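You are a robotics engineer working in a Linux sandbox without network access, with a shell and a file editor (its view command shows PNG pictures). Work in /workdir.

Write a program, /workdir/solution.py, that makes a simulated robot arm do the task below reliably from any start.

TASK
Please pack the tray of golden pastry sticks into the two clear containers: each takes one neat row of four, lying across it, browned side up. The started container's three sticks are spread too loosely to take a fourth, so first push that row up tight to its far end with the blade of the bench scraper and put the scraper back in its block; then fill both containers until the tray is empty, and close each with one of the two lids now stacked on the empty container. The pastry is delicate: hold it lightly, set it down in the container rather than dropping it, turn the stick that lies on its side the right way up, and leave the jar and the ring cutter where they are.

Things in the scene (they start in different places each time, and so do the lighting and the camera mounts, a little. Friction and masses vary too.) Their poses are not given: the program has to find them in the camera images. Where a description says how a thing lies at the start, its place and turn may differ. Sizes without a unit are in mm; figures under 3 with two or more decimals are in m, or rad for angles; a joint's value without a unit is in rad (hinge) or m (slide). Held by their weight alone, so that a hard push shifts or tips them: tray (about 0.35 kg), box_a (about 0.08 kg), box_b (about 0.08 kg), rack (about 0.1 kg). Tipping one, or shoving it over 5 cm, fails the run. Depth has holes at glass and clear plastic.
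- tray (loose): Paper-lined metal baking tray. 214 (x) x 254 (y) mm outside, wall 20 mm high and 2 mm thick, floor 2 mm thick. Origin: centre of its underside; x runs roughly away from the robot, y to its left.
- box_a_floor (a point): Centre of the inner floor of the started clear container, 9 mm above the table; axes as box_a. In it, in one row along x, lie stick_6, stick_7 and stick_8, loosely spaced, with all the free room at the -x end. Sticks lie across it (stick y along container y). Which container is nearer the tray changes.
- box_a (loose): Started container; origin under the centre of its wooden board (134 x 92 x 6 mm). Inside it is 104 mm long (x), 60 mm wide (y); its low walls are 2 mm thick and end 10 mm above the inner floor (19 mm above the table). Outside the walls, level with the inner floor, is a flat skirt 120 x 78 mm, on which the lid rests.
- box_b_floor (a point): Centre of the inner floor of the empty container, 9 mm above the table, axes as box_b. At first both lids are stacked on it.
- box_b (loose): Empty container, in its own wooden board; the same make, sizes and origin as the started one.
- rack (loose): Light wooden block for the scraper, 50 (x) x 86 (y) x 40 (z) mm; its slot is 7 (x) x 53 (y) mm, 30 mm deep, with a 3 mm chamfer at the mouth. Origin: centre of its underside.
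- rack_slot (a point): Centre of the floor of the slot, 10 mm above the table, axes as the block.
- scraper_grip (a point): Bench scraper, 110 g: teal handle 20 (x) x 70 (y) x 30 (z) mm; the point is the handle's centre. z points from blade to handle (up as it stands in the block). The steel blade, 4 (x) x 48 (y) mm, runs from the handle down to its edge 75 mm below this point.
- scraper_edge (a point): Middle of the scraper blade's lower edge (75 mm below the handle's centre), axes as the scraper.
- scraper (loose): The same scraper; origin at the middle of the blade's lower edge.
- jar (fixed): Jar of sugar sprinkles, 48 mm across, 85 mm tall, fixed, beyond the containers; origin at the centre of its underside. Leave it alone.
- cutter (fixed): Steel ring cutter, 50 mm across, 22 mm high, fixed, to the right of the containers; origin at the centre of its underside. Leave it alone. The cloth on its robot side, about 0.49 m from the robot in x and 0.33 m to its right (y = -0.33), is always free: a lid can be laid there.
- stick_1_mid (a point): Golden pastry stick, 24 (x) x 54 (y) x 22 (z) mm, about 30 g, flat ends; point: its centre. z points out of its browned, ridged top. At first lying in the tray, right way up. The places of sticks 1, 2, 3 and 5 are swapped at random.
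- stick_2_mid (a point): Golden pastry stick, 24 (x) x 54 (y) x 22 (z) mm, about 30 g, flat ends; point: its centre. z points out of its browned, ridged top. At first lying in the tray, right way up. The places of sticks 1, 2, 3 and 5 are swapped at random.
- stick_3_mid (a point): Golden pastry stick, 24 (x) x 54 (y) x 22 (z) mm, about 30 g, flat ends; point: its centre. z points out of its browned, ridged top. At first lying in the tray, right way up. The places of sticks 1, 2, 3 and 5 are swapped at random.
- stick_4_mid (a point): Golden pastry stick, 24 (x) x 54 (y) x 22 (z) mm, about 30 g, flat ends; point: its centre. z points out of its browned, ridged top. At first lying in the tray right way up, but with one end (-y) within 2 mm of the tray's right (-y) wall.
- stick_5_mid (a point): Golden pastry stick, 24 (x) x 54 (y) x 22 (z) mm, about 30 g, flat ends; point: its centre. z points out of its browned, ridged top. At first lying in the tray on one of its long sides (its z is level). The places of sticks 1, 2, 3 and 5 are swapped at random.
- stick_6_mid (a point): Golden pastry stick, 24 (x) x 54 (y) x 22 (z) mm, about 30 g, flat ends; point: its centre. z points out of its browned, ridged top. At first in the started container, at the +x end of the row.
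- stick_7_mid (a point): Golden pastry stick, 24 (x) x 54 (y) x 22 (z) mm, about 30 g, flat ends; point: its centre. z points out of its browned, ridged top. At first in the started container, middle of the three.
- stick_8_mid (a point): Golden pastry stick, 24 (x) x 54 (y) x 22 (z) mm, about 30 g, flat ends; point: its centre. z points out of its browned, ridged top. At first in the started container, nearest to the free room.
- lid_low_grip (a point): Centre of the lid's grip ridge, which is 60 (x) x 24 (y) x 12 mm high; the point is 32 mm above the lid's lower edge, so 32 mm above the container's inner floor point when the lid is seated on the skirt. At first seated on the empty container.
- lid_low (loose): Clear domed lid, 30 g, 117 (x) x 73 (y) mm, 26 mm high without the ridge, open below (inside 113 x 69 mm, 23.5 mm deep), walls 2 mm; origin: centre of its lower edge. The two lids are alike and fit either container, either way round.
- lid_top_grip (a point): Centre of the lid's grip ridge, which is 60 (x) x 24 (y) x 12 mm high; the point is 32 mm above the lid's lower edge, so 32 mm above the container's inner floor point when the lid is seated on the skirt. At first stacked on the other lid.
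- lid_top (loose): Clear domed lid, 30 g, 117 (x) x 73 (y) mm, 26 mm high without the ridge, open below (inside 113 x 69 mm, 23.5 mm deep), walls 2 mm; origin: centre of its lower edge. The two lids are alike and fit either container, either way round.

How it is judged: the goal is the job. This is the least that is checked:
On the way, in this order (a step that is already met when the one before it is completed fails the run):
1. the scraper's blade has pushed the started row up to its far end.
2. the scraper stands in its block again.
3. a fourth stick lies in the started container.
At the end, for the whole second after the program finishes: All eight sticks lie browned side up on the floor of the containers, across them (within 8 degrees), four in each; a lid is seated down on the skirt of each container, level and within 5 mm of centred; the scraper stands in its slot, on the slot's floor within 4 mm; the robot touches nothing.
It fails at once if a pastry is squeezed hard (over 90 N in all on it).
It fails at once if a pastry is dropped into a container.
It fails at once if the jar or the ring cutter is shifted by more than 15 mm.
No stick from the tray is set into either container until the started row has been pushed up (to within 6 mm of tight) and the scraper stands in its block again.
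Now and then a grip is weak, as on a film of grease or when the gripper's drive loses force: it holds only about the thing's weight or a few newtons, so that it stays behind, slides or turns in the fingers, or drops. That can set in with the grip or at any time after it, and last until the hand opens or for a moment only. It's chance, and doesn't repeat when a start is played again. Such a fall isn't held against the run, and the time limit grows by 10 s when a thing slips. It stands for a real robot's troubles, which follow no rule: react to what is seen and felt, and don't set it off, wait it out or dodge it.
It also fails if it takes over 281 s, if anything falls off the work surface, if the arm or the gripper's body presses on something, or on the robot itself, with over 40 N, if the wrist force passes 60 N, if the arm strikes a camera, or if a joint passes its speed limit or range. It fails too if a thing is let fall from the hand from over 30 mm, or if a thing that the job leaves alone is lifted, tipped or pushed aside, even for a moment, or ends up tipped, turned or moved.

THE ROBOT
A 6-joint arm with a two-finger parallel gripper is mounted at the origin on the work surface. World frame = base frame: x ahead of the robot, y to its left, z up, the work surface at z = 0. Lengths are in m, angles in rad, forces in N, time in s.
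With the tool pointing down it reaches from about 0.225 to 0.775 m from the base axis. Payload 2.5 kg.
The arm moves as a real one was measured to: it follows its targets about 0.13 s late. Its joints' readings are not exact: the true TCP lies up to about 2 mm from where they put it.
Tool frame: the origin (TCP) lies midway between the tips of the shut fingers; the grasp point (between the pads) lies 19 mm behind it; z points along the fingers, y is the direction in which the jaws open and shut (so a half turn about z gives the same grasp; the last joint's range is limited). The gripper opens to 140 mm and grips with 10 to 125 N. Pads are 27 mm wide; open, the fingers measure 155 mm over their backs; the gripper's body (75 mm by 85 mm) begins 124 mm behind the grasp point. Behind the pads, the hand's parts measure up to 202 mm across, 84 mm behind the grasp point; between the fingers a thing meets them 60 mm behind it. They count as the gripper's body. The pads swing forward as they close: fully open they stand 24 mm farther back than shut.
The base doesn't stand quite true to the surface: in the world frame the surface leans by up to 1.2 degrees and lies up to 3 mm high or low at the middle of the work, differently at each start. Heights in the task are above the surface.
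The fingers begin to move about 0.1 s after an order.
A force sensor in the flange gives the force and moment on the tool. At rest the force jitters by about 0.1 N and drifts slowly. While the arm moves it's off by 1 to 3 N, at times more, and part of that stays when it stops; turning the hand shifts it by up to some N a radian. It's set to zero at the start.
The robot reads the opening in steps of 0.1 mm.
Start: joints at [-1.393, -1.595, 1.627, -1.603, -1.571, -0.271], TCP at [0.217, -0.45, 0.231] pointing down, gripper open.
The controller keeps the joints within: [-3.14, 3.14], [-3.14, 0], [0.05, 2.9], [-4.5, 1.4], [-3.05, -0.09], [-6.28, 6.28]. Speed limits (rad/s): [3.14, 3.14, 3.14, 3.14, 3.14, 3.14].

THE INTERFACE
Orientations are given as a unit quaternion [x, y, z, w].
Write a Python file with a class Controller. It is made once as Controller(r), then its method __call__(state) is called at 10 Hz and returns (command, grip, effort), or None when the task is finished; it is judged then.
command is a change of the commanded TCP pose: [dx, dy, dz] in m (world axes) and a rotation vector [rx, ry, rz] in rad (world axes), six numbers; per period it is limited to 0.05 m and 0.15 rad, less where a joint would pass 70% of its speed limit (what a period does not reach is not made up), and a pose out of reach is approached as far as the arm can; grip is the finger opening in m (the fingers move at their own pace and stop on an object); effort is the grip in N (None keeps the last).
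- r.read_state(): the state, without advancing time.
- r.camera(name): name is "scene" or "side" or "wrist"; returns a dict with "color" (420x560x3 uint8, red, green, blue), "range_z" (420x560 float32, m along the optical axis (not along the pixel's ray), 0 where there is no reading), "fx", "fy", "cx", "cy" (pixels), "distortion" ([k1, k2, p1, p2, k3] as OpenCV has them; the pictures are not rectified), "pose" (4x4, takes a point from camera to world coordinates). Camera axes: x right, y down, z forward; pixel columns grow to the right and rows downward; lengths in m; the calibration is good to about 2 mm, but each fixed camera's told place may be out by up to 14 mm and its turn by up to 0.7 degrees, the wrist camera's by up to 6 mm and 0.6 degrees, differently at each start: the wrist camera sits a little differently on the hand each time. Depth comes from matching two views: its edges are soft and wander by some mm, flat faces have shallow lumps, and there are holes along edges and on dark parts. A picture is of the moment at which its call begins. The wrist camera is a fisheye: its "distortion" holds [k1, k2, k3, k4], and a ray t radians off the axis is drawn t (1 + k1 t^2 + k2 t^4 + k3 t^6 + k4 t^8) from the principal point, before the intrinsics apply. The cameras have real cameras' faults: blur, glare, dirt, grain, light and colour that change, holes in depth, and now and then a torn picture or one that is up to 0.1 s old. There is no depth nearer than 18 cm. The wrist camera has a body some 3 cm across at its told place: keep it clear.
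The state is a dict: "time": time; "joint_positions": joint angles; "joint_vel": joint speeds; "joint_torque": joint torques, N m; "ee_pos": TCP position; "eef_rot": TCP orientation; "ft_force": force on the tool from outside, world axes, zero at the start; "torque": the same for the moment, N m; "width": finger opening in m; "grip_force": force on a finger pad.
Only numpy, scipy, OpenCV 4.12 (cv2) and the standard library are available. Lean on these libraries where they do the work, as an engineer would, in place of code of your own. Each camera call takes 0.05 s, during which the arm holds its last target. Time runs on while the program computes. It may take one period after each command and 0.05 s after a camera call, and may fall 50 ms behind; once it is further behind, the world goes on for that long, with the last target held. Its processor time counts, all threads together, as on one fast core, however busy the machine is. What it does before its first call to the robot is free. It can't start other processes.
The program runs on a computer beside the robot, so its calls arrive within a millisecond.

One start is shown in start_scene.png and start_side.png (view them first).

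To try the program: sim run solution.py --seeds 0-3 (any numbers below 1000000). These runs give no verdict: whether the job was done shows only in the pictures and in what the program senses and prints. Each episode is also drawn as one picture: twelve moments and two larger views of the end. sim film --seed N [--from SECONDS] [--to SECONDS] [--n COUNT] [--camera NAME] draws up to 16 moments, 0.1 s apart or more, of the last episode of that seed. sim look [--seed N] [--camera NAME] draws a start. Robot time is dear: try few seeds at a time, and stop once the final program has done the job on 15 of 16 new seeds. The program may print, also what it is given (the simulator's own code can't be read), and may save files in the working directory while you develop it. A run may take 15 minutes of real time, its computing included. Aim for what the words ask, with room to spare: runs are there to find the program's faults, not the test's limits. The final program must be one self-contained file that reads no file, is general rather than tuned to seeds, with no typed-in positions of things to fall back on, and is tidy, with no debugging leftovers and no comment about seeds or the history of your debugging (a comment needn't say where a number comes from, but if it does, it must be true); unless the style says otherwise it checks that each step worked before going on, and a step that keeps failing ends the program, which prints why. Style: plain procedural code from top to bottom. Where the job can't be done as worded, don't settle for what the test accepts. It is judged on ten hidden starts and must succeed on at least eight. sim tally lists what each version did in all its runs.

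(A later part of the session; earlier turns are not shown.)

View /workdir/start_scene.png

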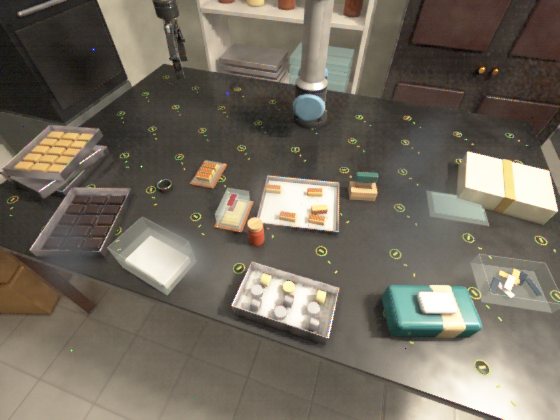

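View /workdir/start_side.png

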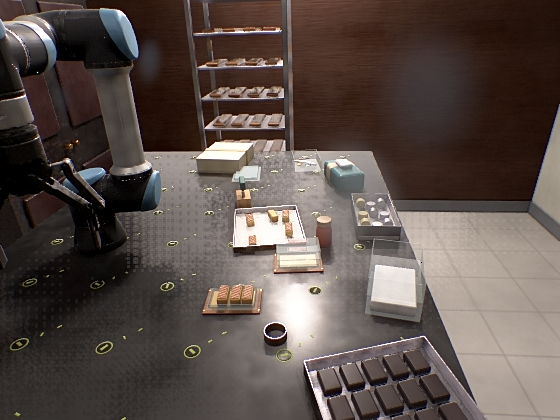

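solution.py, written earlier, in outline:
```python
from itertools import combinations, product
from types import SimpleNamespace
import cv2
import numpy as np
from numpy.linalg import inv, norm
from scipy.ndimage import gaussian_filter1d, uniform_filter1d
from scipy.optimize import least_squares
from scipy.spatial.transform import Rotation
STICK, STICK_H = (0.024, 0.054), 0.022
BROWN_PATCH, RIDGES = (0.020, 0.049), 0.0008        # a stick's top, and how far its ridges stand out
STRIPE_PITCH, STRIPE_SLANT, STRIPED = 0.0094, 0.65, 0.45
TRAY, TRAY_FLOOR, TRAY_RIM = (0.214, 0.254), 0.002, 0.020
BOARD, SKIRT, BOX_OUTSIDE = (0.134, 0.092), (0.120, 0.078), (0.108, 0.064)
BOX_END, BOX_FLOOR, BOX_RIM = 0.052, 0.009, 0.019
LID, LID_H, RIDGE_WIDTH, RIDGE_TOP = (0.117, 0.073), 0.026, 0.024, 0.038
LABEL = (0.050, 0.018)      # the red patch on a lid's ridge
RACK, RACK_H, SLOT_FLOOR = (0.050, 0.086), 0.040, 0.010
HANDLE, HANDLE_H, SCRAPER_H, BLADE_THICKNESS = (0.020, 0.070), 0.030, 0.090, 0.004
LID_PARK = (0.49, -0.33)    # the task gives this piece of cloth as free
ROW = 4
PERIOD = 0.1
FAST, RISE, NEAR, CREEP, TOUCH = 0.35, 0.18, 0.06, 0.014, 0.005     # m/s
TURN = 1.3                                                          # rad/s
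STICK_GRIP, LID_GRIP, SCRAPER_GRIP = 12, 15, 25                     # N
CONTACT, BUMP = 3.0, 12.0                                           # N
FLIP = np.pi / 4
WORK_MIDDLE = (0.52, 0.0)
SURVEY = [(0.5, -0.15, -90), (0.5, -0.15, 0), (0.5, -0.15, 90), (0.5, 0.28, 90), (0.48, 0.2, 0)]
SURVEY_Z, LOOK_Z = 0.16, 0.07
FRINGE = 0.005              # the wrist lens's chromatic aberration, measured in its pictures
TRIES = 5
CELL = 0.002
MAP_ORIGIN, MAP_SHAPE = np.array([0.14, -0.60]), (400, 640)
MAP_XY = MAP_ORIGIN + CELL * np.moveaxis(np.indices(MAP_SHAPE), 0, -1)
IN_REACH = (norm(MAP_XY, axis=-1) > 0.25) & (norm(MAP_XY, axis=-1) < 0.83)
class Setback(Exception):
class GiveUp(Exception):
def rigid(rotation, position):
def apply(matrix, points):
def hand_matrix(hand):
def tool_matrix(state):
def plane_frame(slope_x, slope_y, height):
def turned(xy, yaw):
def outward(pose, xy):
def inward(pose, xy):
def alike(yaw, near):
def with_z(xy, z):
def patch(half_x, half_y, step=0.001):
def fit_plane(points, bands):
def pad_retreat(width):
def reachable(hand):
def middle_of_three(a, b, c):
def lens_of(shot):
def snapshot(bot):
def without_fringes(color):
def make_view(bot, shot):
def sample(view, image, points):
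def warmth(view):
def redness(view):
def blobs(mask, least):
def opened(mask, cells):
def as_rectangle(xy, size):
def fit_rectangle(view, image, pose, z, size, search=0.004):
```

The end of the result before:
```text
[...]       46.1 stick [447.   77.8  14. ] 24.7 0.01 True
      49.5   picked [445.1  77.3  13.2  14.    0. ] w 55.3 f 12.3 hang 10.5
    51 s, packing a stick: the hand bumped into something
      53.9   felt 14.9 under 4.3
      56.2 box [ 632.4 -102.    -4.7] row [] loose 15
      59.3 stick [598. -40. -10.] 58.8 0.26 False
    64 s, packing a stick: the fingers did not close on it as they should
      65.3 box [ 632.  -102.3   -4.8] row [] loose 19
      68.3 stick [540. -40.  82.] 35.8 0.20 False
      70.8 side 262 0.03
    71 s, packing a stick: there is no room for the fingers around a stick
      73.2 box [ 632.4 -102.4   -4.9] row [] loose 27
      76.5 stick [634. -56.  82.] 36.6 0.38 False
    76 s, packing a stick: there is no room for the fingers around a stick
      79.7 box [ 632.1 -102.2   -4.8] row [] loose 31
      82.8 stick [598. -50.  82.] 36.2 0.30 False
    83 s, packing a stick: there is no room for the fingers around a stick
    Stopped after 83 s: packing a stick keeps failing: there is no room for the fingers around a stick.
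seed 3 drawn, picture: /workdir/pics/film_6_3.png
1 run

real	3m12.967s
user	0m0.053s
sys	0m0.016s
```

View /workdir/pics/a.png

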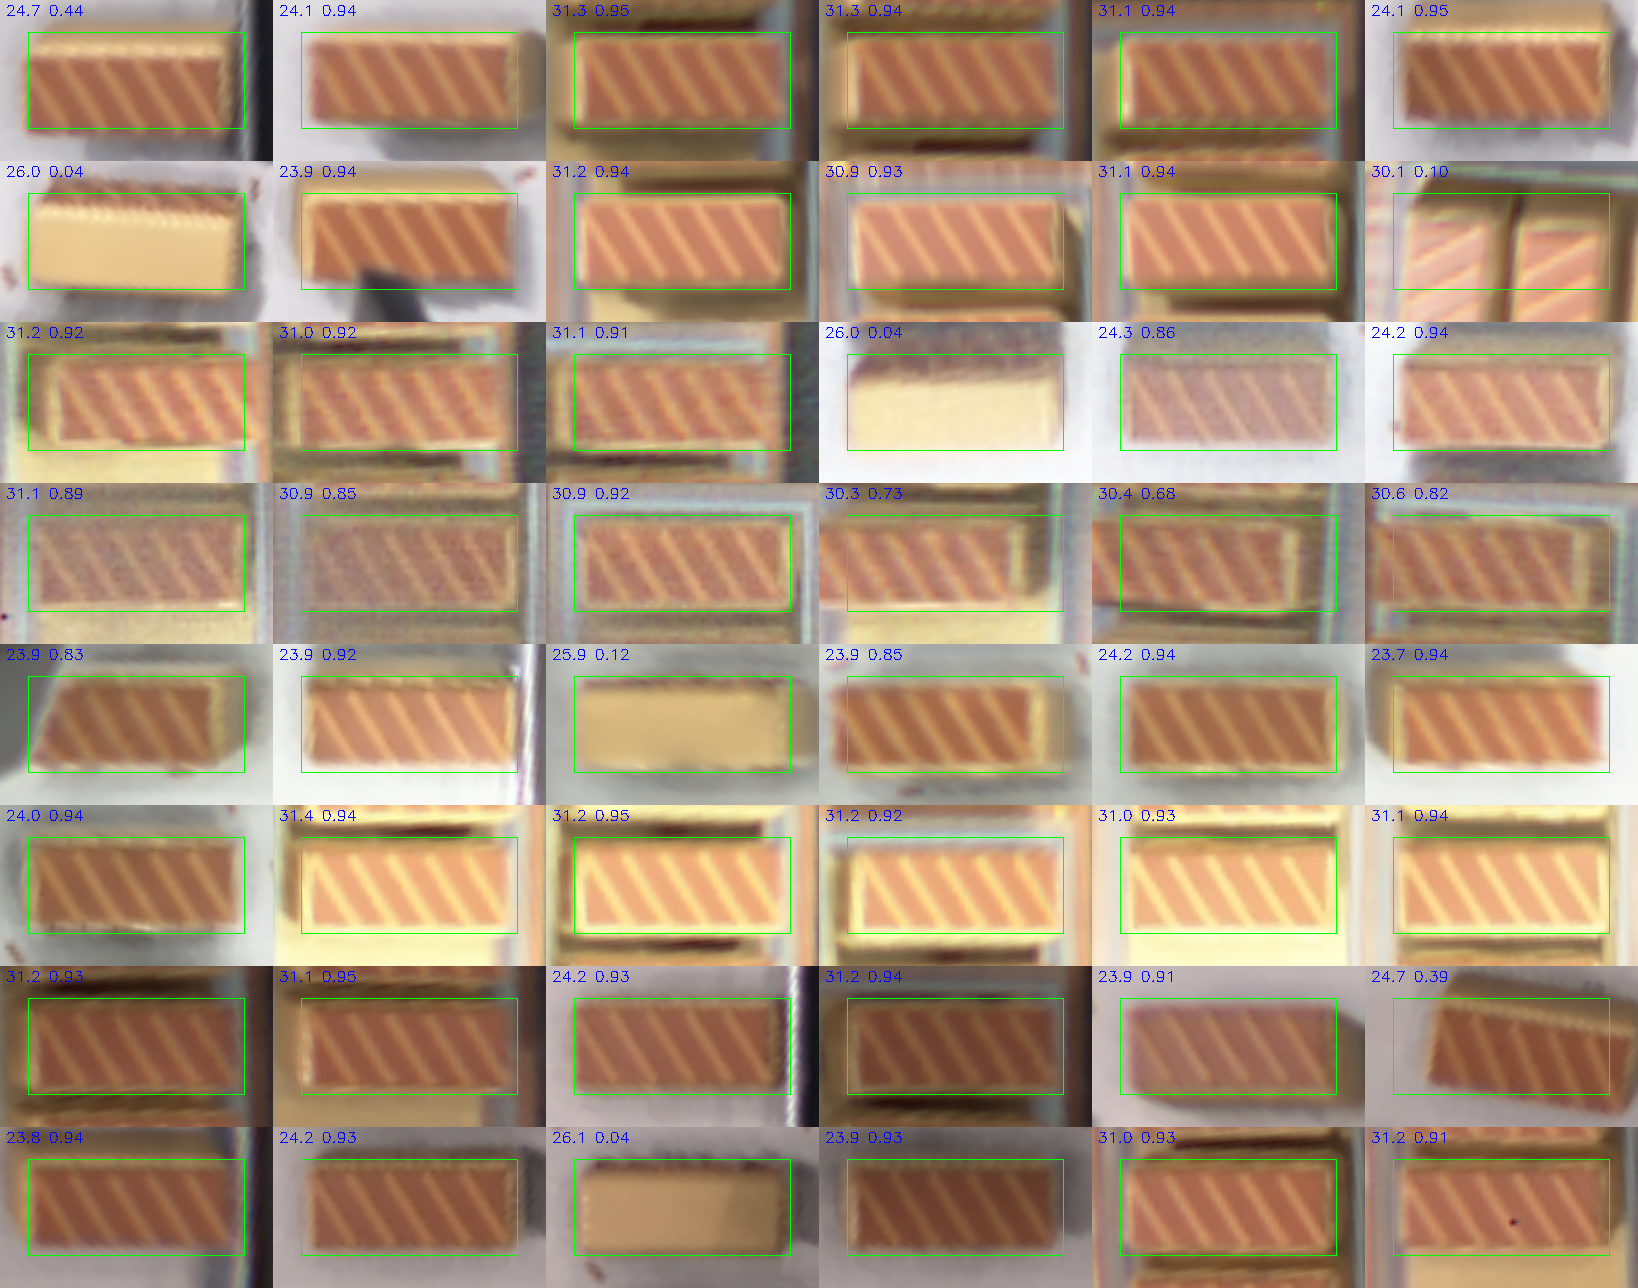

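```bash
cd /workdir; cat > dev/lib.py <<'E'
import sys,pickle,glob,time; sys.path.insert(0,'/workdir')
from solution import *
np.set_printoptions(precision=1,suppress=True,linewidth=200)
def P(p): return np.r_[np.array(p[:2])*1e3,np.degrees(p[2])]
_lens=[]
def load(f=None):
    f=sorted(glob.glob('/workdir/data/run_*%s*'%(f or '')))[-1]; L=pickle.load(open(f,'rb')); L['steps']=np.array(L['steps'])
    m,d=L['lens']
    if not _lens: _lens.append(lens_of(dict(fx=m[0,0],fy=m[1,1],cx=m[0,2],cy=m[1,2],distortion=d,range_z=np.zeros((420,560)))))
    L['lens']=_lens[0]; return L
def at(L,t):
    tt,s,k=min(L['views'],key=lambda v:abs(v[0]-t)); bot=SimpleNamespace(**k); bot.lens=L['lens']; bot.fixed=L['fixed']; return bot,make_view(bot,s)
def trace(L,a,b):
    print('t | cmd xyz yaw tilt | pos | force | width cmd grip held')
    for s in L['steps']:
        if a<=s[0]<=b: print('%.2f'%s[0],s[1:4]*1e3,np.degrees(s[4:6]),s[6:9]*1e3,s[9:12],s[12:14]*1e3,s[14:16],s[16:19]*1e3)
def pic(v,hi=.05):
    im=cv2.applyColorMap(np.clip(v.points[...,2]/hi*255,0,255).astype(np.uint8),cv2.COLORMAP_TURBO); im[v.hole]=0
    return np.hstack([v.color[...,::-1].clip(0,255).astype(np.uint8),im])
def sheet(L,ts,out='a'):
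    ims=[pic(at(L,t)[1]) for t in ts]; cv2.imwrite('/workdir/pics/%s.png'%out,np.vstack(ims))
E
cd dev; python3 -c "
from lib import *
L=load(); trace(L,15.3,16.3); trace(L,26.5,31.5); trace(L,47.5,55); sheet(L,[32,46,56])"
```

View /workdir/pics/a.png

View /workdir/pics/film_6_3.png

```text
t | cmd xyz yaw tilt | pos | force | width cmd grip held
15.31 [520.  14.  -0.] [-0.  0.] [520.   14.    1.1] [-1.6  0.  -0.4] [0. 0.] [0. 0.] [ 0.3 61.9 -5.9]
15.41 [520.   14.   -0.5] [-0.  0.] [520.   14.    0.6] [-1.3 -0.2 -0.1] [0. 0.] [0. 0.] [-5.9 59.  -4.7]
15.51 [520.  14.  -1.] [-0.  0.] [520.   14.    0.1] [-0.9 -0.1 -0.5] [0. 0.] [0. 0.] [-2.2 55.  -5.5]
15.61 [520.   14.    0.3] [-0.  0.] [520.   14.   -0.1] [-7.7  1.  13.1] [0. 0.] [6.8 0. ] [ 331.9 2146.4   15.2]
15.71 [520.   14.    5.9] [-0.  0.] [520.   14.   -0.4] [-5.9  0.2  8.9] [0. 0.] [4.8 0. ] [ 243.7 1710.     7.4]
15.81 [520.   14.   17.7] [-0.  0.] [519.9  14.    0.7] [-0.9 -0.3 -1. ] [0. 0.] [0. 0.] [-0.  49.7  1.6]
15.91 [520.   14.   35.5] [-0.  0.] [519.8  14.    6.1] [-0.9 -0.  -1.8] [0. 0.] [0. 0.] [-2.  62.5 -0.9]
16.01 [520.   14.   17.7] [-0.  0.] [519.8  14.   17. ] [-1.2 -0.5 -2.1] [0. 0.] [0. 0.] [ 2.7 68.3 -4.2]
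16.11 [520.   14.    5.9] [-0.  0.] [521.   13.8  27.6] [-1.4 -0.1  2.3] [0. 0.] [0. 0.] [-1.8 20.9 -1.2]
16.21 [520.   14.   11.7] [-0.  0.] [520.6  13.9  19.6] [-0.6 -0.4  0.3] [0. 0.] [0. 0.] [-2.2 65.1 -3.4]
t | cmd xyz yaw tilt | pos | force | width cmd grip held
26.51 [588.7 -98.3 117.9] [85.3  0. ] [ 591.2 -113.4  148.2] [-2.6 -0.2 -0.9] [18.6  4. ] [32.5  1. ] [190.4  83.   15.1]
26.61 [588.7 -98.3 106. ] [85.3  0. ] [ 589.6 -102.1  136.6] [-1.5 -0.8 -0.7] [18.6  4. ] [32.5  1. ] [202.1  83.3   9.4]
26.71 [588.7 -98.3 100. ] [85.3  0. ] [588.9 -98.9 121.2] [-1.6 -0.8 -1.4] [18.6  4. ] [32.5  1. ] [29.7 79.1 14. ]
26.81 [588.7 -98.3 100. ] [85.3  0. ] [588.5 -98.3 108.9] [-0.6 -1.4 -2.1] [18.6  4. ] [32.5  1. ] [-11.2  71.    8.4]
26.91 [588.7 -98.3 100. ] [85.3  0. ] [588.4 -98.2 102. ] [-1.3 -1.3 -2.2] [18.6  4. ] [32.5  1. ] [-17.4  58.1   8.5]
27.01 [588.7 -98.3 100. ] [85.3  0. ] [588.5 -98.2 100.2] [-1.5 -1.  -1.8] [18.6  4. ] [32.5  1. ] [-21.2  63.6   5.1]
27.11 [588.7 -98.3  97. ] [85.3  0. ] [588.6 -98.2  99.9] [-1.5 -1.2 -1.8] [18.6  4. ] [32.5  1. ] [-22.6  52.4  11.8]
27.21 [588.7 -98.3  94. ] [85.3  0. ] [588.7 -98.3  99.4] [-1.7 -1.1 -1.5] [18.6  4. ] [32.5  1. ] [-24.8  59.4   7.2]
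27.31 [588.7 -98.3  91. ] [85.3  0. ] [588.7 -98.3  97.2] [-2.3 -1.2 -1.8] [18.6  4. ] [32.5  1. ] [-24.5  68.4   7.4]
27.41 [588.7 -98.3  88. ] [85.3  0. ] [588.6 -98.2  94.3] [-1.9 -1.  -2. ] [18.6  4. ] [32.5  1. ] [-26.9  62.1   5.6]
27.51 [588.7 -98.3  85. ] [85.3  0. ] [588.6 -98.2  91.4] [-1.9 -0.9 -1.9] [18.6  4. ] [32.5  1. ] [-14.   59.2   8.2]
27.61 [588.7 -98.3  83.6] [85.3  0. ] [588.6 -98.2  88.4] [-0.6 -1.4 -2. ] [18.6  4. ] [32.5  1. ] [-30.6  53.5  11.8]
27.71 [588.7 -98.3  82.2] [85.3  0. ] [588.6 -98.2  85.6] [-1.4 -2.1 -1.8] [18.6  4. ] [32.5  1. ] [-33.4  60.7   8.8]
27.81 [588.7 -98.3  80.8] [85.3  0. ] [588.6 -98.2  83.8] [-1.9 -1.9 -1.8] [18.6  4. ] [32.5  1. ] [-29.   59.   15.8]
27.91 [588.7 -98.3  79.4] [85.3  0. ] [588.6 -98.2  82.3] [-1.5 -1.6 -1.5] [18.6  4. ] [32.5  1. ] [-24.7  53.3   9.6]
28.01 [588.7 -98.3  78. ] [85.3  0. ] [588.6 -98.2  80.9] [-1.6 -1.6 -1.9] [18.6  4. ] [32.5  1. ] [-37.6  64.2  10. ]
28.11 [588.7 -98.3  76.6] [85.3  0. ] [588.6 -98.2  79.5] [-1.7 -1.6 -1.7] [18.6  4. ] [32.5  1. ] [-26.3  67.3  11.3]
28.21 [588.7 -98.3  75.2] [85.3  0. ] [588.6 -98.2  78.1] [-1.7 -1.7 -1.6] [18.6  4. ] [32.5  1. ] [-20.   65.9  19.2]
28.31 [588.7 -98.3  74. ] [85.3  0. ] [588.6 -98.2  76.7] [-1.5 -1.1 -1.8] [18.6  4. ] [32.5  1. ] [-25.8  61.4   8.8]
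28.41 [588.7 -98.3  73.5] [85.3  0. ] [588.6 -98.2  75.3] [-1.5 -1.  -1.7] [18.6  4. ] [32.5  1. ] [-22.   57.1  12.7]
28.51 [588.7 -98.3  73. ] [85.3  0. ] [588.6 -98.2  74.2] [-1.4 -0.5 -1.6] [18.6  4. ] [32.5  1. ] [-19.5  65.8  14.3]
28.61 [588.7 -98.3  73.7] [85.3  0. ] [588.7 -98.2  73.6] [-1.7 -0.8  1.8] [18.6  4. ] [32.9  1. ] [ 38.2 225.7   1.2]
28.71 [588.7 -98.3  74.1] [85.3  0. ] [588.8 -98.3  73.5] [-2.1 -0.6  2.7] [18.6  4. ] [33.  1.] [  5.9 247.9   6.8]
28.81 [588.8 -98.3  75. ] [85.3  0. ] [588.7 -98.3  73.7] [-1.7 -1.2 -1.3] [18.6  4. ] [32.6  1. ] [-39.   48.4  11.7]
28.91 [589.3 -98.3  75.8] [85.3  0. ] [588.6 -98.2  74. ] [-1.3 -0.9 -2.1] [18.6  4. ] [32.6  1. ] [-16.6  64.2  12.1]
29.01 [590.2 -98.4  76.2] [85.3  0. ] [588.7 -98.2  74.7] [-1.3 -1.2 -1.9] [18.6  4. ] [32.6  1. ] [-25.5  66.5  10.6]
29.11 [591.6 -98.5  76.2] [85.3  0. ] [589.2 -98.3  75.5] [-1.3 -0.9 -1.6] [18.6  4. ] [32.6  1. ] [-21.8  73.4  13.7]
29.21 [592.9 -98.6  76.2] [85.3  0. ] [590.1 -98.4  75.9] [-2.4 -1.  -2.1] [18.6  4. ] [32.6  1. ] [-19.1  73.9   5.8]
29.31 [594.2 -98.7  76.2] [85.3  0. ] [591.3 -98.4  76. ] [-2.1 -1.  -1.3] [18.6  4. ] [32.6  1. ] [-20.3  65.7   6.3]
29.41 [595.6 -98.8  76.2] [85.3  0. ] [592.6 -98.5  76. ] [-1.6 -1.3 -1.1] [18.6  4. ] [32.6  1. ] [-21.2  55.    6. ]
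29.51 [596.9 -98.9  76.2] [85.3  0. ] [593.9 -98.7  76. ] [-1.8 -1.2 -1.7] [18.6  4. ] [32.6  1. ] [-14.4  54.2   5.8]
29.61 [598.2 -99.   76.2] [85.3  0. ] [595.2 -98.8  76. ] [-1.6 -0.8 -1.8] [18.6  4. ] [32.6  1. ] [-23.2  70.4   8.4]
29.71 [599.6 -99.2  76.2] [85.3  0. ] [596.6 -98.9  76. ] [-1.4 -1.2 -1.4] [18.6  4. ] [32.6  1. ] [-19.8  71.2  17.3]
29.81 [600.9 -99.3  76.2] [85.3  0. ] [597.9 -99.   76.1] [-2.  -1.2 -1.8] [18.6  4. ] [32.6  1. ] [-19.7  65.2  12.1]
29.91 [602.2 -99.4  76.2] [85.3  0. ] [599.2 -99.1  76. ] [-1.  -1.4 -1.2] [18.6  4. ] [32.6  1. ] [-15.3  77.9  11.2]
30.01 [603.6 -99.5  76.2] [85.3  0. ] [600.6 -99.2  76. ] [-1.8 -1.3 -1.5] [18.6  4. ] [32.6  1. ] [-14.3  75.2   6.5]
30.11 [604.9 -99.6  76.2] [85.3  0. ] [601.9 -99.3  76. ] [-1.6 -1.2 -1.2] [18.6  4. ] [32.6  1. ] [-17.2  91.2   7.9]
30.21 [606.2 -99.7  76.2] [85.3  0. ] [603.2 -99.4  76. ] [-2.  -1.5 -1.6] [18.6  4. ] [32.6  1. ] [-17.5  92.8   8. ]
30.31 [607.6 -99.8  76.2] [85.3  0. ] [604.6 -99.5  76. ] [-2.3 -1.7 -1.9] [18.6  4. ] [32.6  1. ] [-17.   92.1  11.9]
30.41 [608.9 -99.9  76.2] [85.3  0. ] [605.9 -99.6  76. ] [-2.1 -1.7 -2.3] [18.6  4. ] [32.6  1. ] [-24.1  96.6  12.3]
30.51 [ 609.8 -100.    76.2] [85.3  0. ] [607.2 -99.8  76. ] [-2.3 -1.3 -2.3] [18.6  4. ] [32.6  1. ] [-21.6 115.4  21.7]
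30.61 [ 610.2 -100.    76.2] [85.3  0. ] [608.5 -99.9  76. ] [-2.1 -1.6 -1.9] [18.6  4. ] [32.6  1. ] [-22.4 112.5  15.7]
30.71 [ 610.2 -100.    76.2] [85.3  0. ] [609.4 -99.9  76. ] [-2.1 -1.3 -1.6] [18.6  4. ] [32.6  1. ] [-15.3 185.2  13.6]
30.81 [ 610.2 -100.    76.2] [85.3  0. ] [ 609.9 -100.    76. ] [-2.4 -0.6 -2.1] [18.6  4. ] [32.6  1. ] [-17.5 187.1  12.2]
30.91 [608.6 -99.9  76.2] [85.3  0. ] [ 610.1 -100.    76. ] [-2.7 -1.1 -1.7] [18.6  4. ] [32.6  1. ] [ -2.5 188.7  13.3]
31.01 [606.9 -99.8  76.2] [85.3  0. ] [ 609.8 -100.    76. ] [-1.9 -1.  -1.8] [18.6  4. ] [32.6  1. ] [-26.   36.8  12. ]
31.11 [605.3 -99.6  76.2] [85.3  0. ] [608.6 -99.9  76. ] [-1.2 -1.  -1.6] [18.6  4. ] [32.6  1. ] [-26.3  55.    8. ]
31.21 [605.3 -99.6  81.7] [85.3  0. ] [607.1 -99.7  76. ] [-1.5 -1.  -1.7] [18.6  4. ] [32.6  1. ] [-17.2  53.9  15.5]
31.31 [605.3 -99.6  92.6] [85.3  0. ] [605.6 -99.6  76.8] [-1.7 -1.  -2.6] [18.6  4. ] [32.5  1. ] [-15.7  96.7  15.1]
31.41 [ 604.8 -106.1  105.7] [85.3  0. ] [605.1 -99.5  81.7] [-1.9 -0.6 -2.7] [18.6  4. ] [32.5  1. ] [-14.4  74.5  15.4]
t | cmd xyz yaw tilt | pos | force | width cmd grip held
47.58 [445.1  77.3  20.6] [14.  0.] [445.1  77.3  23.6] [-1.5 -0.3 -0.8] [67.9 68. ] [0. 0.] [-2.3 54.3 -8.6]
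47.67 [445.1  77.3  19.2] [14.  0.] [445.1  77.3  22.2] [-1.6 -0.4 -0.4] [67.9 68. ] [0. 0.] [-14.3  64.1  -6.5]
47.77 [445.1  77.3  17.8] [14.  0.] [445.1  77.3  20.8] [-1.2 -0.4 -0.4] [67.9 68. ] [0. 0.] [-1.1 60.1 -7.2]
47.88 [445.1  77.3  16.4] [14.  0.] [445.1  77.3  19.4] [-0.7 -0.  -0.2] [67.9 68. ] [0. 0.] [ 2.4 49.5 -0.8]
47.98 [445.1  77.3  15. ] [14.  0.] [445.1  77.3  18. ] [-1.5  0.1 -0.3] [67.9 68. ] [0. 0.] [ 2.8 53.3  4.9]
48.08 [445.1  77.3  14.2] [14.  0.] [445.1  77.3  16.6] [-1.7 -0.2 -0.4] [67.9 68. ] [0. 0.] [ 0.8 59.2  0.4]
48.17 [445.1  77.3  13.2] [14.  0.] [445.   77.3  15.3] [-1.6 -0.  -0.1] [67.9 68. ] [0. 0.] [ 0.1 57.2 -2. ]
48.27 [445.1  77.3  13.2] [14.  0.] [445.   77.3  14.3] [-1.  -0.3 -0.4] [67.9 68. ] [0. 0.] [-7.5 58.7  3.5]
48.38 [445.1  77.3  13.2] [14.  0.] [445.   77.3  13.5] [-1.2  0.5 -0.1] [67.9 60. ] [0. 0.] [ 1.2 56.3 -4.7]
48.48 [445.1  77.3  13.2] [14.  0.] [445.1  77.3  13.3] [-1.1  0.3 -0.3] [67.9 52. ] [0. 0.] [ 7.1 52.8 11.8]
48.58 [445.1  77.3  13.2] [14.  0.] [445.1  77.3  13.2] [-1.   0.3 -0.2] [60. 44.] [0. 0.] [11.5 51.9 10.2]
48.67 [445.1  77.3  13.2] [14.  0.] [445.3  77.2  13.4] [-1.6 -0.3  3. ] [55.3 36. ] [12.3  0. ] [-122.   183.4   96.9]
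48.77 [445.1  77.3  13.2] [14.  0.] [445.3  77.2  13.4] [-1.5 -0.2  3.1] [55.3 36. ] [12.3  0. ] [-123.7  183.   102.8]
48.88 [445.1  77.3  13.2] [14.  0.] [445.3  77.2  13.4] [-1.8 -0.3  3.1] [55.3 36. ] [12.3  0. ] [-125.5  183.5  100.8]
48.98 [445.1  77.3  14.5] [14.  0.] [445.2  77.2  13.4] [-1.4  0.   3.1] [55.3 36. ] [12.3  1. ] [-124.   192.7   97.6]
49.08 [445.1  77.3  17.2] [14.  0.] [445.1  77.3  13.5] [-1.6  0.  -1.8] [55.1 36. ] [12.2  1. ] [ 56.  126.3  67.2]
49.17 [445.1  77.3  21.2] [14.  0.] [444.8  77.4  14.5] [-1.2 -0.2 -2.8] [55.1 36. ] [12.3  1. ] [154.8  72.7  36.5]
49.27 [445.1  77.3  23.9] [14.  0.] [444.8  77.4  16.9] [-1.1  0.5 -2.7] [55.1 36. ] [12.3  1. ] [213.6  89.4  27.6]
49.38 [445.1  77.3  25.2] [14.  0.] [444.8  77.4  20.2] [-1.4  0.2 -2.4] [55.1 36. ] [12.3  1. ] [193.8  86.6  24.8]
49.48 [445.1  77.3  30.9] [14.  0.] [444.9  77.4  23. ] [-1.3  0.9 -2.3] [55.1 36. ] [12.3  1. ] [186.9  82.6  33.4]
49.58 [445.1  77.3  42.2] [14.  0.] [444.8  77.4  25.4] [-0.8 -0.1 -3.4] [55.1 36. ] [12.3  1. ] [193.6  88.5  27.9]
49.67 [445.1  77.3  59.2] [14.  0.] [444.7  77.4  30.9] [-1.7  0.4 -4. ] [55.1 36. ] [12.3  1. ] [186.3  80.7  19.1]
49.77 [445.1  77.3  76.2] [14.  0.] [444.7  77.4  41.4] [-1.7  0.1 -4.4] [55.1 36. ] [12.9  1. ] [198.4  95.3  21.4]
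49.88 [447.7  74.2  91.1] [13.7  0. ] [444.9  77.4  56.6] [-2.  -0.7 -3.8] [55.1 36. ] [13.9  1. ] [174.7  90.   27.3]
49.98 [457.5  62.7 100.3] [12.4  0. ] [445.5  76.8  72.9] [-1.6 -0.6 -4.4] [55.1 36. ] [15.1  1. ] [201.9 167.9  53.3]
50.08 [474.4  42.8 103.9] [10.3  0. ] [448.8  73.2  87.5] [-3.6  0.9 -2.4] [55.1 36. ] [16.2  1. ] [294.  323.7  93.4]
50.17 [495.8  17.5 103.9] [7.6 0. ] [457.8  62.9  97.5] [-2.6  0.9 -1.9] [55.1 36. ] [17.3  1. ] [337.8 391.8 164.1]
50.27 [517.1  -7.7 103.9] [4.9 0. ] [473.2  45.  102.4] [-4.5  1.  -2.6] [55.1 36. ] [18.  1.] [333.3 484.5 202.9]
50.38 [538.5 -32.9 103.9] [2.2 0. ] [492.9  21.8 103.8] [-2.8  0.6 -2.9] [55.1 36. ] [17.2  1. ] [194.6 213.3 106.3]
50.48 [559.9 -58.1 103.9] [-0.5  0. ] [514.   -3.1 104. ] [-2.6  0.3 -1.1] [55.1 36. ] [17.  1.] [133.2 107.2  54.1]
50.58 [578.6 -80.2 101.8] [-2.8  0. ] [535.3 -28.2 104. ] [-3.3  1.6 -2.8] [55.1 36. ] [17.3  1. ] [153.6 212.5 121.1]
50.67 [590.2 -93.8  94. ] [-4.3  0. ] [556.3 -53.  103.7] [-0.9  1.1  1.8] [55.1 36. ] [17.6  1. ] [ 399.  1890.1  -82.3]
50.77 [594.6 -99.1  80.5] [-4.8  0. ] [573.6 -74.9 100.8] [-10.3  -2.5  -0.7] [55.3 36. ] [41.  1.] [-443.1 3147.7  705.8]
50.88 [590.2 -93.8  94. ] [-4.3  0. ] [585.6 -89.7  93.4] [-12.9  -3.2   0.3] [55.3 36. ] [56.8  1. ] [-466.5 4062.7  976.2]
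50.98 [578.6 -80.2 101.8] [-2.8  0. ] [590.  -95.7  85.6] [-8.8 -1.3  0. ] [55.3 36. ] [55.8  1. ] [  71.1 2969.   993.6]
51.08 [559.9 -58.1 103.9] [-0.5  0. ] [587.8 -92.3  91.7] [-5.8 -1.6  0.6] [55.3 36. ] [42.5  1. ] [ 172.2 1861.   740.4]
51.17 [538.5 -32.9 103.9] [2.2 0. ] [578.4 -80.3  99.3] [-3.6 -2.  -1.5] [55.1 36. ] [14.5  1. ] [-261.6  457.4  175. ]
51.27 [533.3 -23.1 103.9] [2.2 0. ] [562.  -60.3 102.9] [-1.  -1.1 -4.4] [54.2 36. ] [12.  1.] [-82.9  26.    2.2]
51.38 [522.9  -3.5 103.9] [2.2 0. ] [544.5 -38.8 103.8] [-2.3  0.1 -0.5] [53.3 36. ] [12.3  1. ] [203.5 267.1   8.6]
51.48 [507.2  25.9 103.9] [2.2 0. ] [534.5 -23.8 104.1] [-0.6 -0.2 -1.1] [53.3 36. ] [12.2  1. ] [-100.2   35.6  -11.4]
51.58 [491.5  55.5 103.9] [2.2 0. ] [523.9  -4.4 104. ] [-1.1 -0.3 -0.4] [53.3 36. ] [12.2  1. ] [-175.5  -28.3   -5.3]
51.67 [475.8  85.  103.9] [2.2 0. ] [509.8  22.3 104. ] [-0.8 -1.1 -0.6] [53.3 36. ] [12.2  1. ] [-38.   30.5  -7.8]
51.77 [463.3 108.5 100.4] [2.2 0. ] [494.5  51.3 104. ] [-0.6 -0.1  0.1] [53.3 36. ] [12.2  1. ] [-0.4 40.3 -2.3]
51.88 [456.  122.2  91.2] [2.2 0. ] [479.4  79.8 103.5] [-0.4 -0.5  1.3] [53.3 36. ] [12.2  1. ] [ 69.6 100.   -8.8]
51.98 [454.  126.   76.2] [2.2 0. ] [466.9 103.1 100. ] [-1.   0.1  1.2] [53.3 36. ] [12.2  1. ] [168.5 131.7   3.8]
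52.08 [454. 126.  59.] [2.2 0. ] [458.9 117.9  91.5] [-2.6  0.7 -0.5] [53.3 36. ] [12.2  1. ] [181.1 154.9  -1.3]
52.17 [454.  126.   41.7] [2.2 0. ] [455.5 124.1  77.8] [-1.6  0.8  0.2] [53.3 36. ] [12.2  1. ] [105.1 108.8   8.3]
52.27 [454.  126.   30.3] [2.2 0. ] [454.5 125.7  61.5] [-0.8  0.7  0.4] [53.3 36. ] [12.2  1. ] [25.3 76.6 -6. ]
52.38 [454.  126.   24.5] [2.2 0. ] [454.1 125.9  45.3] [-2.8 -0.1 -1.4] [53.3 36. ] [12.2  1. ] [ 8.  61.5  4.3]
52.48 [454.  126.   24.5] [2.2 0. ] [453.9 126.   33.2] [-1.9 -0.1 -1.1] [53.3 36. ] [12.2  1. ] [-5.7 57.6 -1.3]
52.58 [454.  126.   24.5] [2.2 0. ] [453.8 126.   26.7] [-1.4  0.8 -1.4] [53.3 36. ] [12.2  1. ] [ 0.3 62.2 -1.4]
52.67 [454.  126.   24.5] [2.2 0. ] [453.8 126.   24.9] [-1.6 -0.2 -0.4] [53.3 36. ] [12.2  1. ] [-13.4  61.3  -3.9]
52.77 [454.  126.   24.5] [2.2 0. ] [453.9 126.   24.6] [-1.4 -0.5 -0.2] [53.3 36. ] [12.2  1. ] [-9.5 59.3 -6.1]
52.88 [454.  126.   23.1] [2.2 0. ] [454.  126.   24.5] [-1.1 -0.5 -0.3] [53.3 36. ] [12.2  1. ] [-14.7  54.4  -0.2]
52.98 [454.  126.   21.7] [2.2 0. ] [454.  126.   24.3] [-1.2 -0.1  0. ] [53.3 36. ] [12.2  1. ] [-3.9 51.4 -7.9]
53.08 [454.  126.   20.3] [2.2 0. ] [454.  126.   23.3] [-1.2  0.1 -0.3] [53.3 36. ] [12.2  1. ] [-0.  56.2  9.5]
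53.17 [454.  126.   18.9] [2.2 0. ] [454.  126.   21.9] [-1.9 -0.2 -0.2] [53.3 36. ] [12.2  1. ] [ 3.4 58.9 -0.7]
53.27 [454.  126.   17.5] [2.2 0. ] [454.  126.   20.5] [-0.8  0.  -0.3] [53.3 36. ] [12.2  1. ] [ 3.9 56.4  0.6]
53.38 [454.  126.   16.1] [2.2 0. ] [454.  126.   19.1] [-1.   0.6 -0.3] [53.3 36. ] [12.2  1. ] [ 4.4 56.6  1.7]
53.48 [454.  126.   14.7] [2.2 0. ] [454.  126.   17.7] [-1.1 -0.1 -0.7] [53.3 36. ] [12.2  1. ] [-5.  55.   0.7]
53.58 [454.  126.   14.5] [2.2 0. ] [454.  126.   16.3] [-0.8 -0.1 -0.6] [53.3 36. ] [12.2  1. ] [ 8.9 60.1  4. ]
53.67 [454. 126.  14.] [2.2 0. ] [453.9 126.   15.1] [-1.1 -0.1 -0.5] [53.3 36. ] [12.2  1. ] [-1.  67.1 -4.8]
53.77 [454.  126.   14.9] [2.2 0. ] [454.1 126.   14.7] [-1.7 -0.2  4.8] [53.3 36. ] [12.5  1. ] [-54.9 322.1 -12. ]
53.88 [454.  126.   14.9] [2.2 0. ] [454.3 126.   14.7] [-2.3 -0.2  5.3] [53.3 61.3] [12.5  0. ] [-83.8 310.  -22. ]
53.98 [454.  126.   14.9] [2.2 0. ] [454.2 126.   14.8] [-1.  -0.3  0.4] [53.3 61.3] [12.2  0. ] [-22.3   9.3   4. ]
54.08 [454.  126.   14.9] [2.2 0. ] [454.  126.   14.8] [-1.5 -0.2  0. ] [61.4 61.3] [0. 0.] [ -8.8  58.5 -11.3]
54.17 [454.  126.   16.2] [2.2 0. ] [454.  126.   14.9] [-1.6 -0.3  0.1] [61.4 61.3] [0. 0.] [-3.8 56.8 -7.2]
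54.27 [454.  126.   18.9] [2.2 0. ] [453.9 126.   15.1] [-1.3 -0.3  0.2] [61.4 61.3] [0. 0.] [-2.8 43.  -4.9]
54.38 [454.  126.   22.9] [2.2 0. ] [453.9 126.   16.3] [-0.5 -0.1 -0. ] [61.4 61.3] [0. 0.] [ 0.3 50.4  5.7]
54.48 [454.  126.   25.5] [2.2 0. ] [453.9 126.   18.7] [-0.9  0.2 -0.3] [61.4 61.3] [0. 0.] [ 2.5 50.   1.5]
54.58 [454.  126.   26.9] [2.2 0. ] [454.  126.   22.1] [-1.1 -0.2 -0.4] [61.4 61.3] [0. 0.] [10.6 53.1 -8.1]
54.67 [454.  126.   32.9] [2.2 0. ] [454.1 126.   24.8] [-1.   0.1  0.2] [61.4 61.3] [0. 0.] [ 4.1 46.4 -7.7]
54.77 [454.  126.   44.8] [2.2 0. ] [453.9 126.   27.3] [-0.9  0.9 -1.1] [61.4 61.3] [0. 0.] [ 1.8 64.4  3.4]
54.88 [454.  126.   62.8] [2.2 0. ] [453.8 126.   33. ] [-2.   0.5 -1.1] [61.4 61.3] [0. 0.] [ 4.5 65.8  2.4]
54.98 [455.5 122.9  79. ] [2.1 0. ] [453.9 126.   44.2] [-0.6  0.4 -1. ] [61.4 61.3] [0. 0.] [12.2 62.5  0.3]
```

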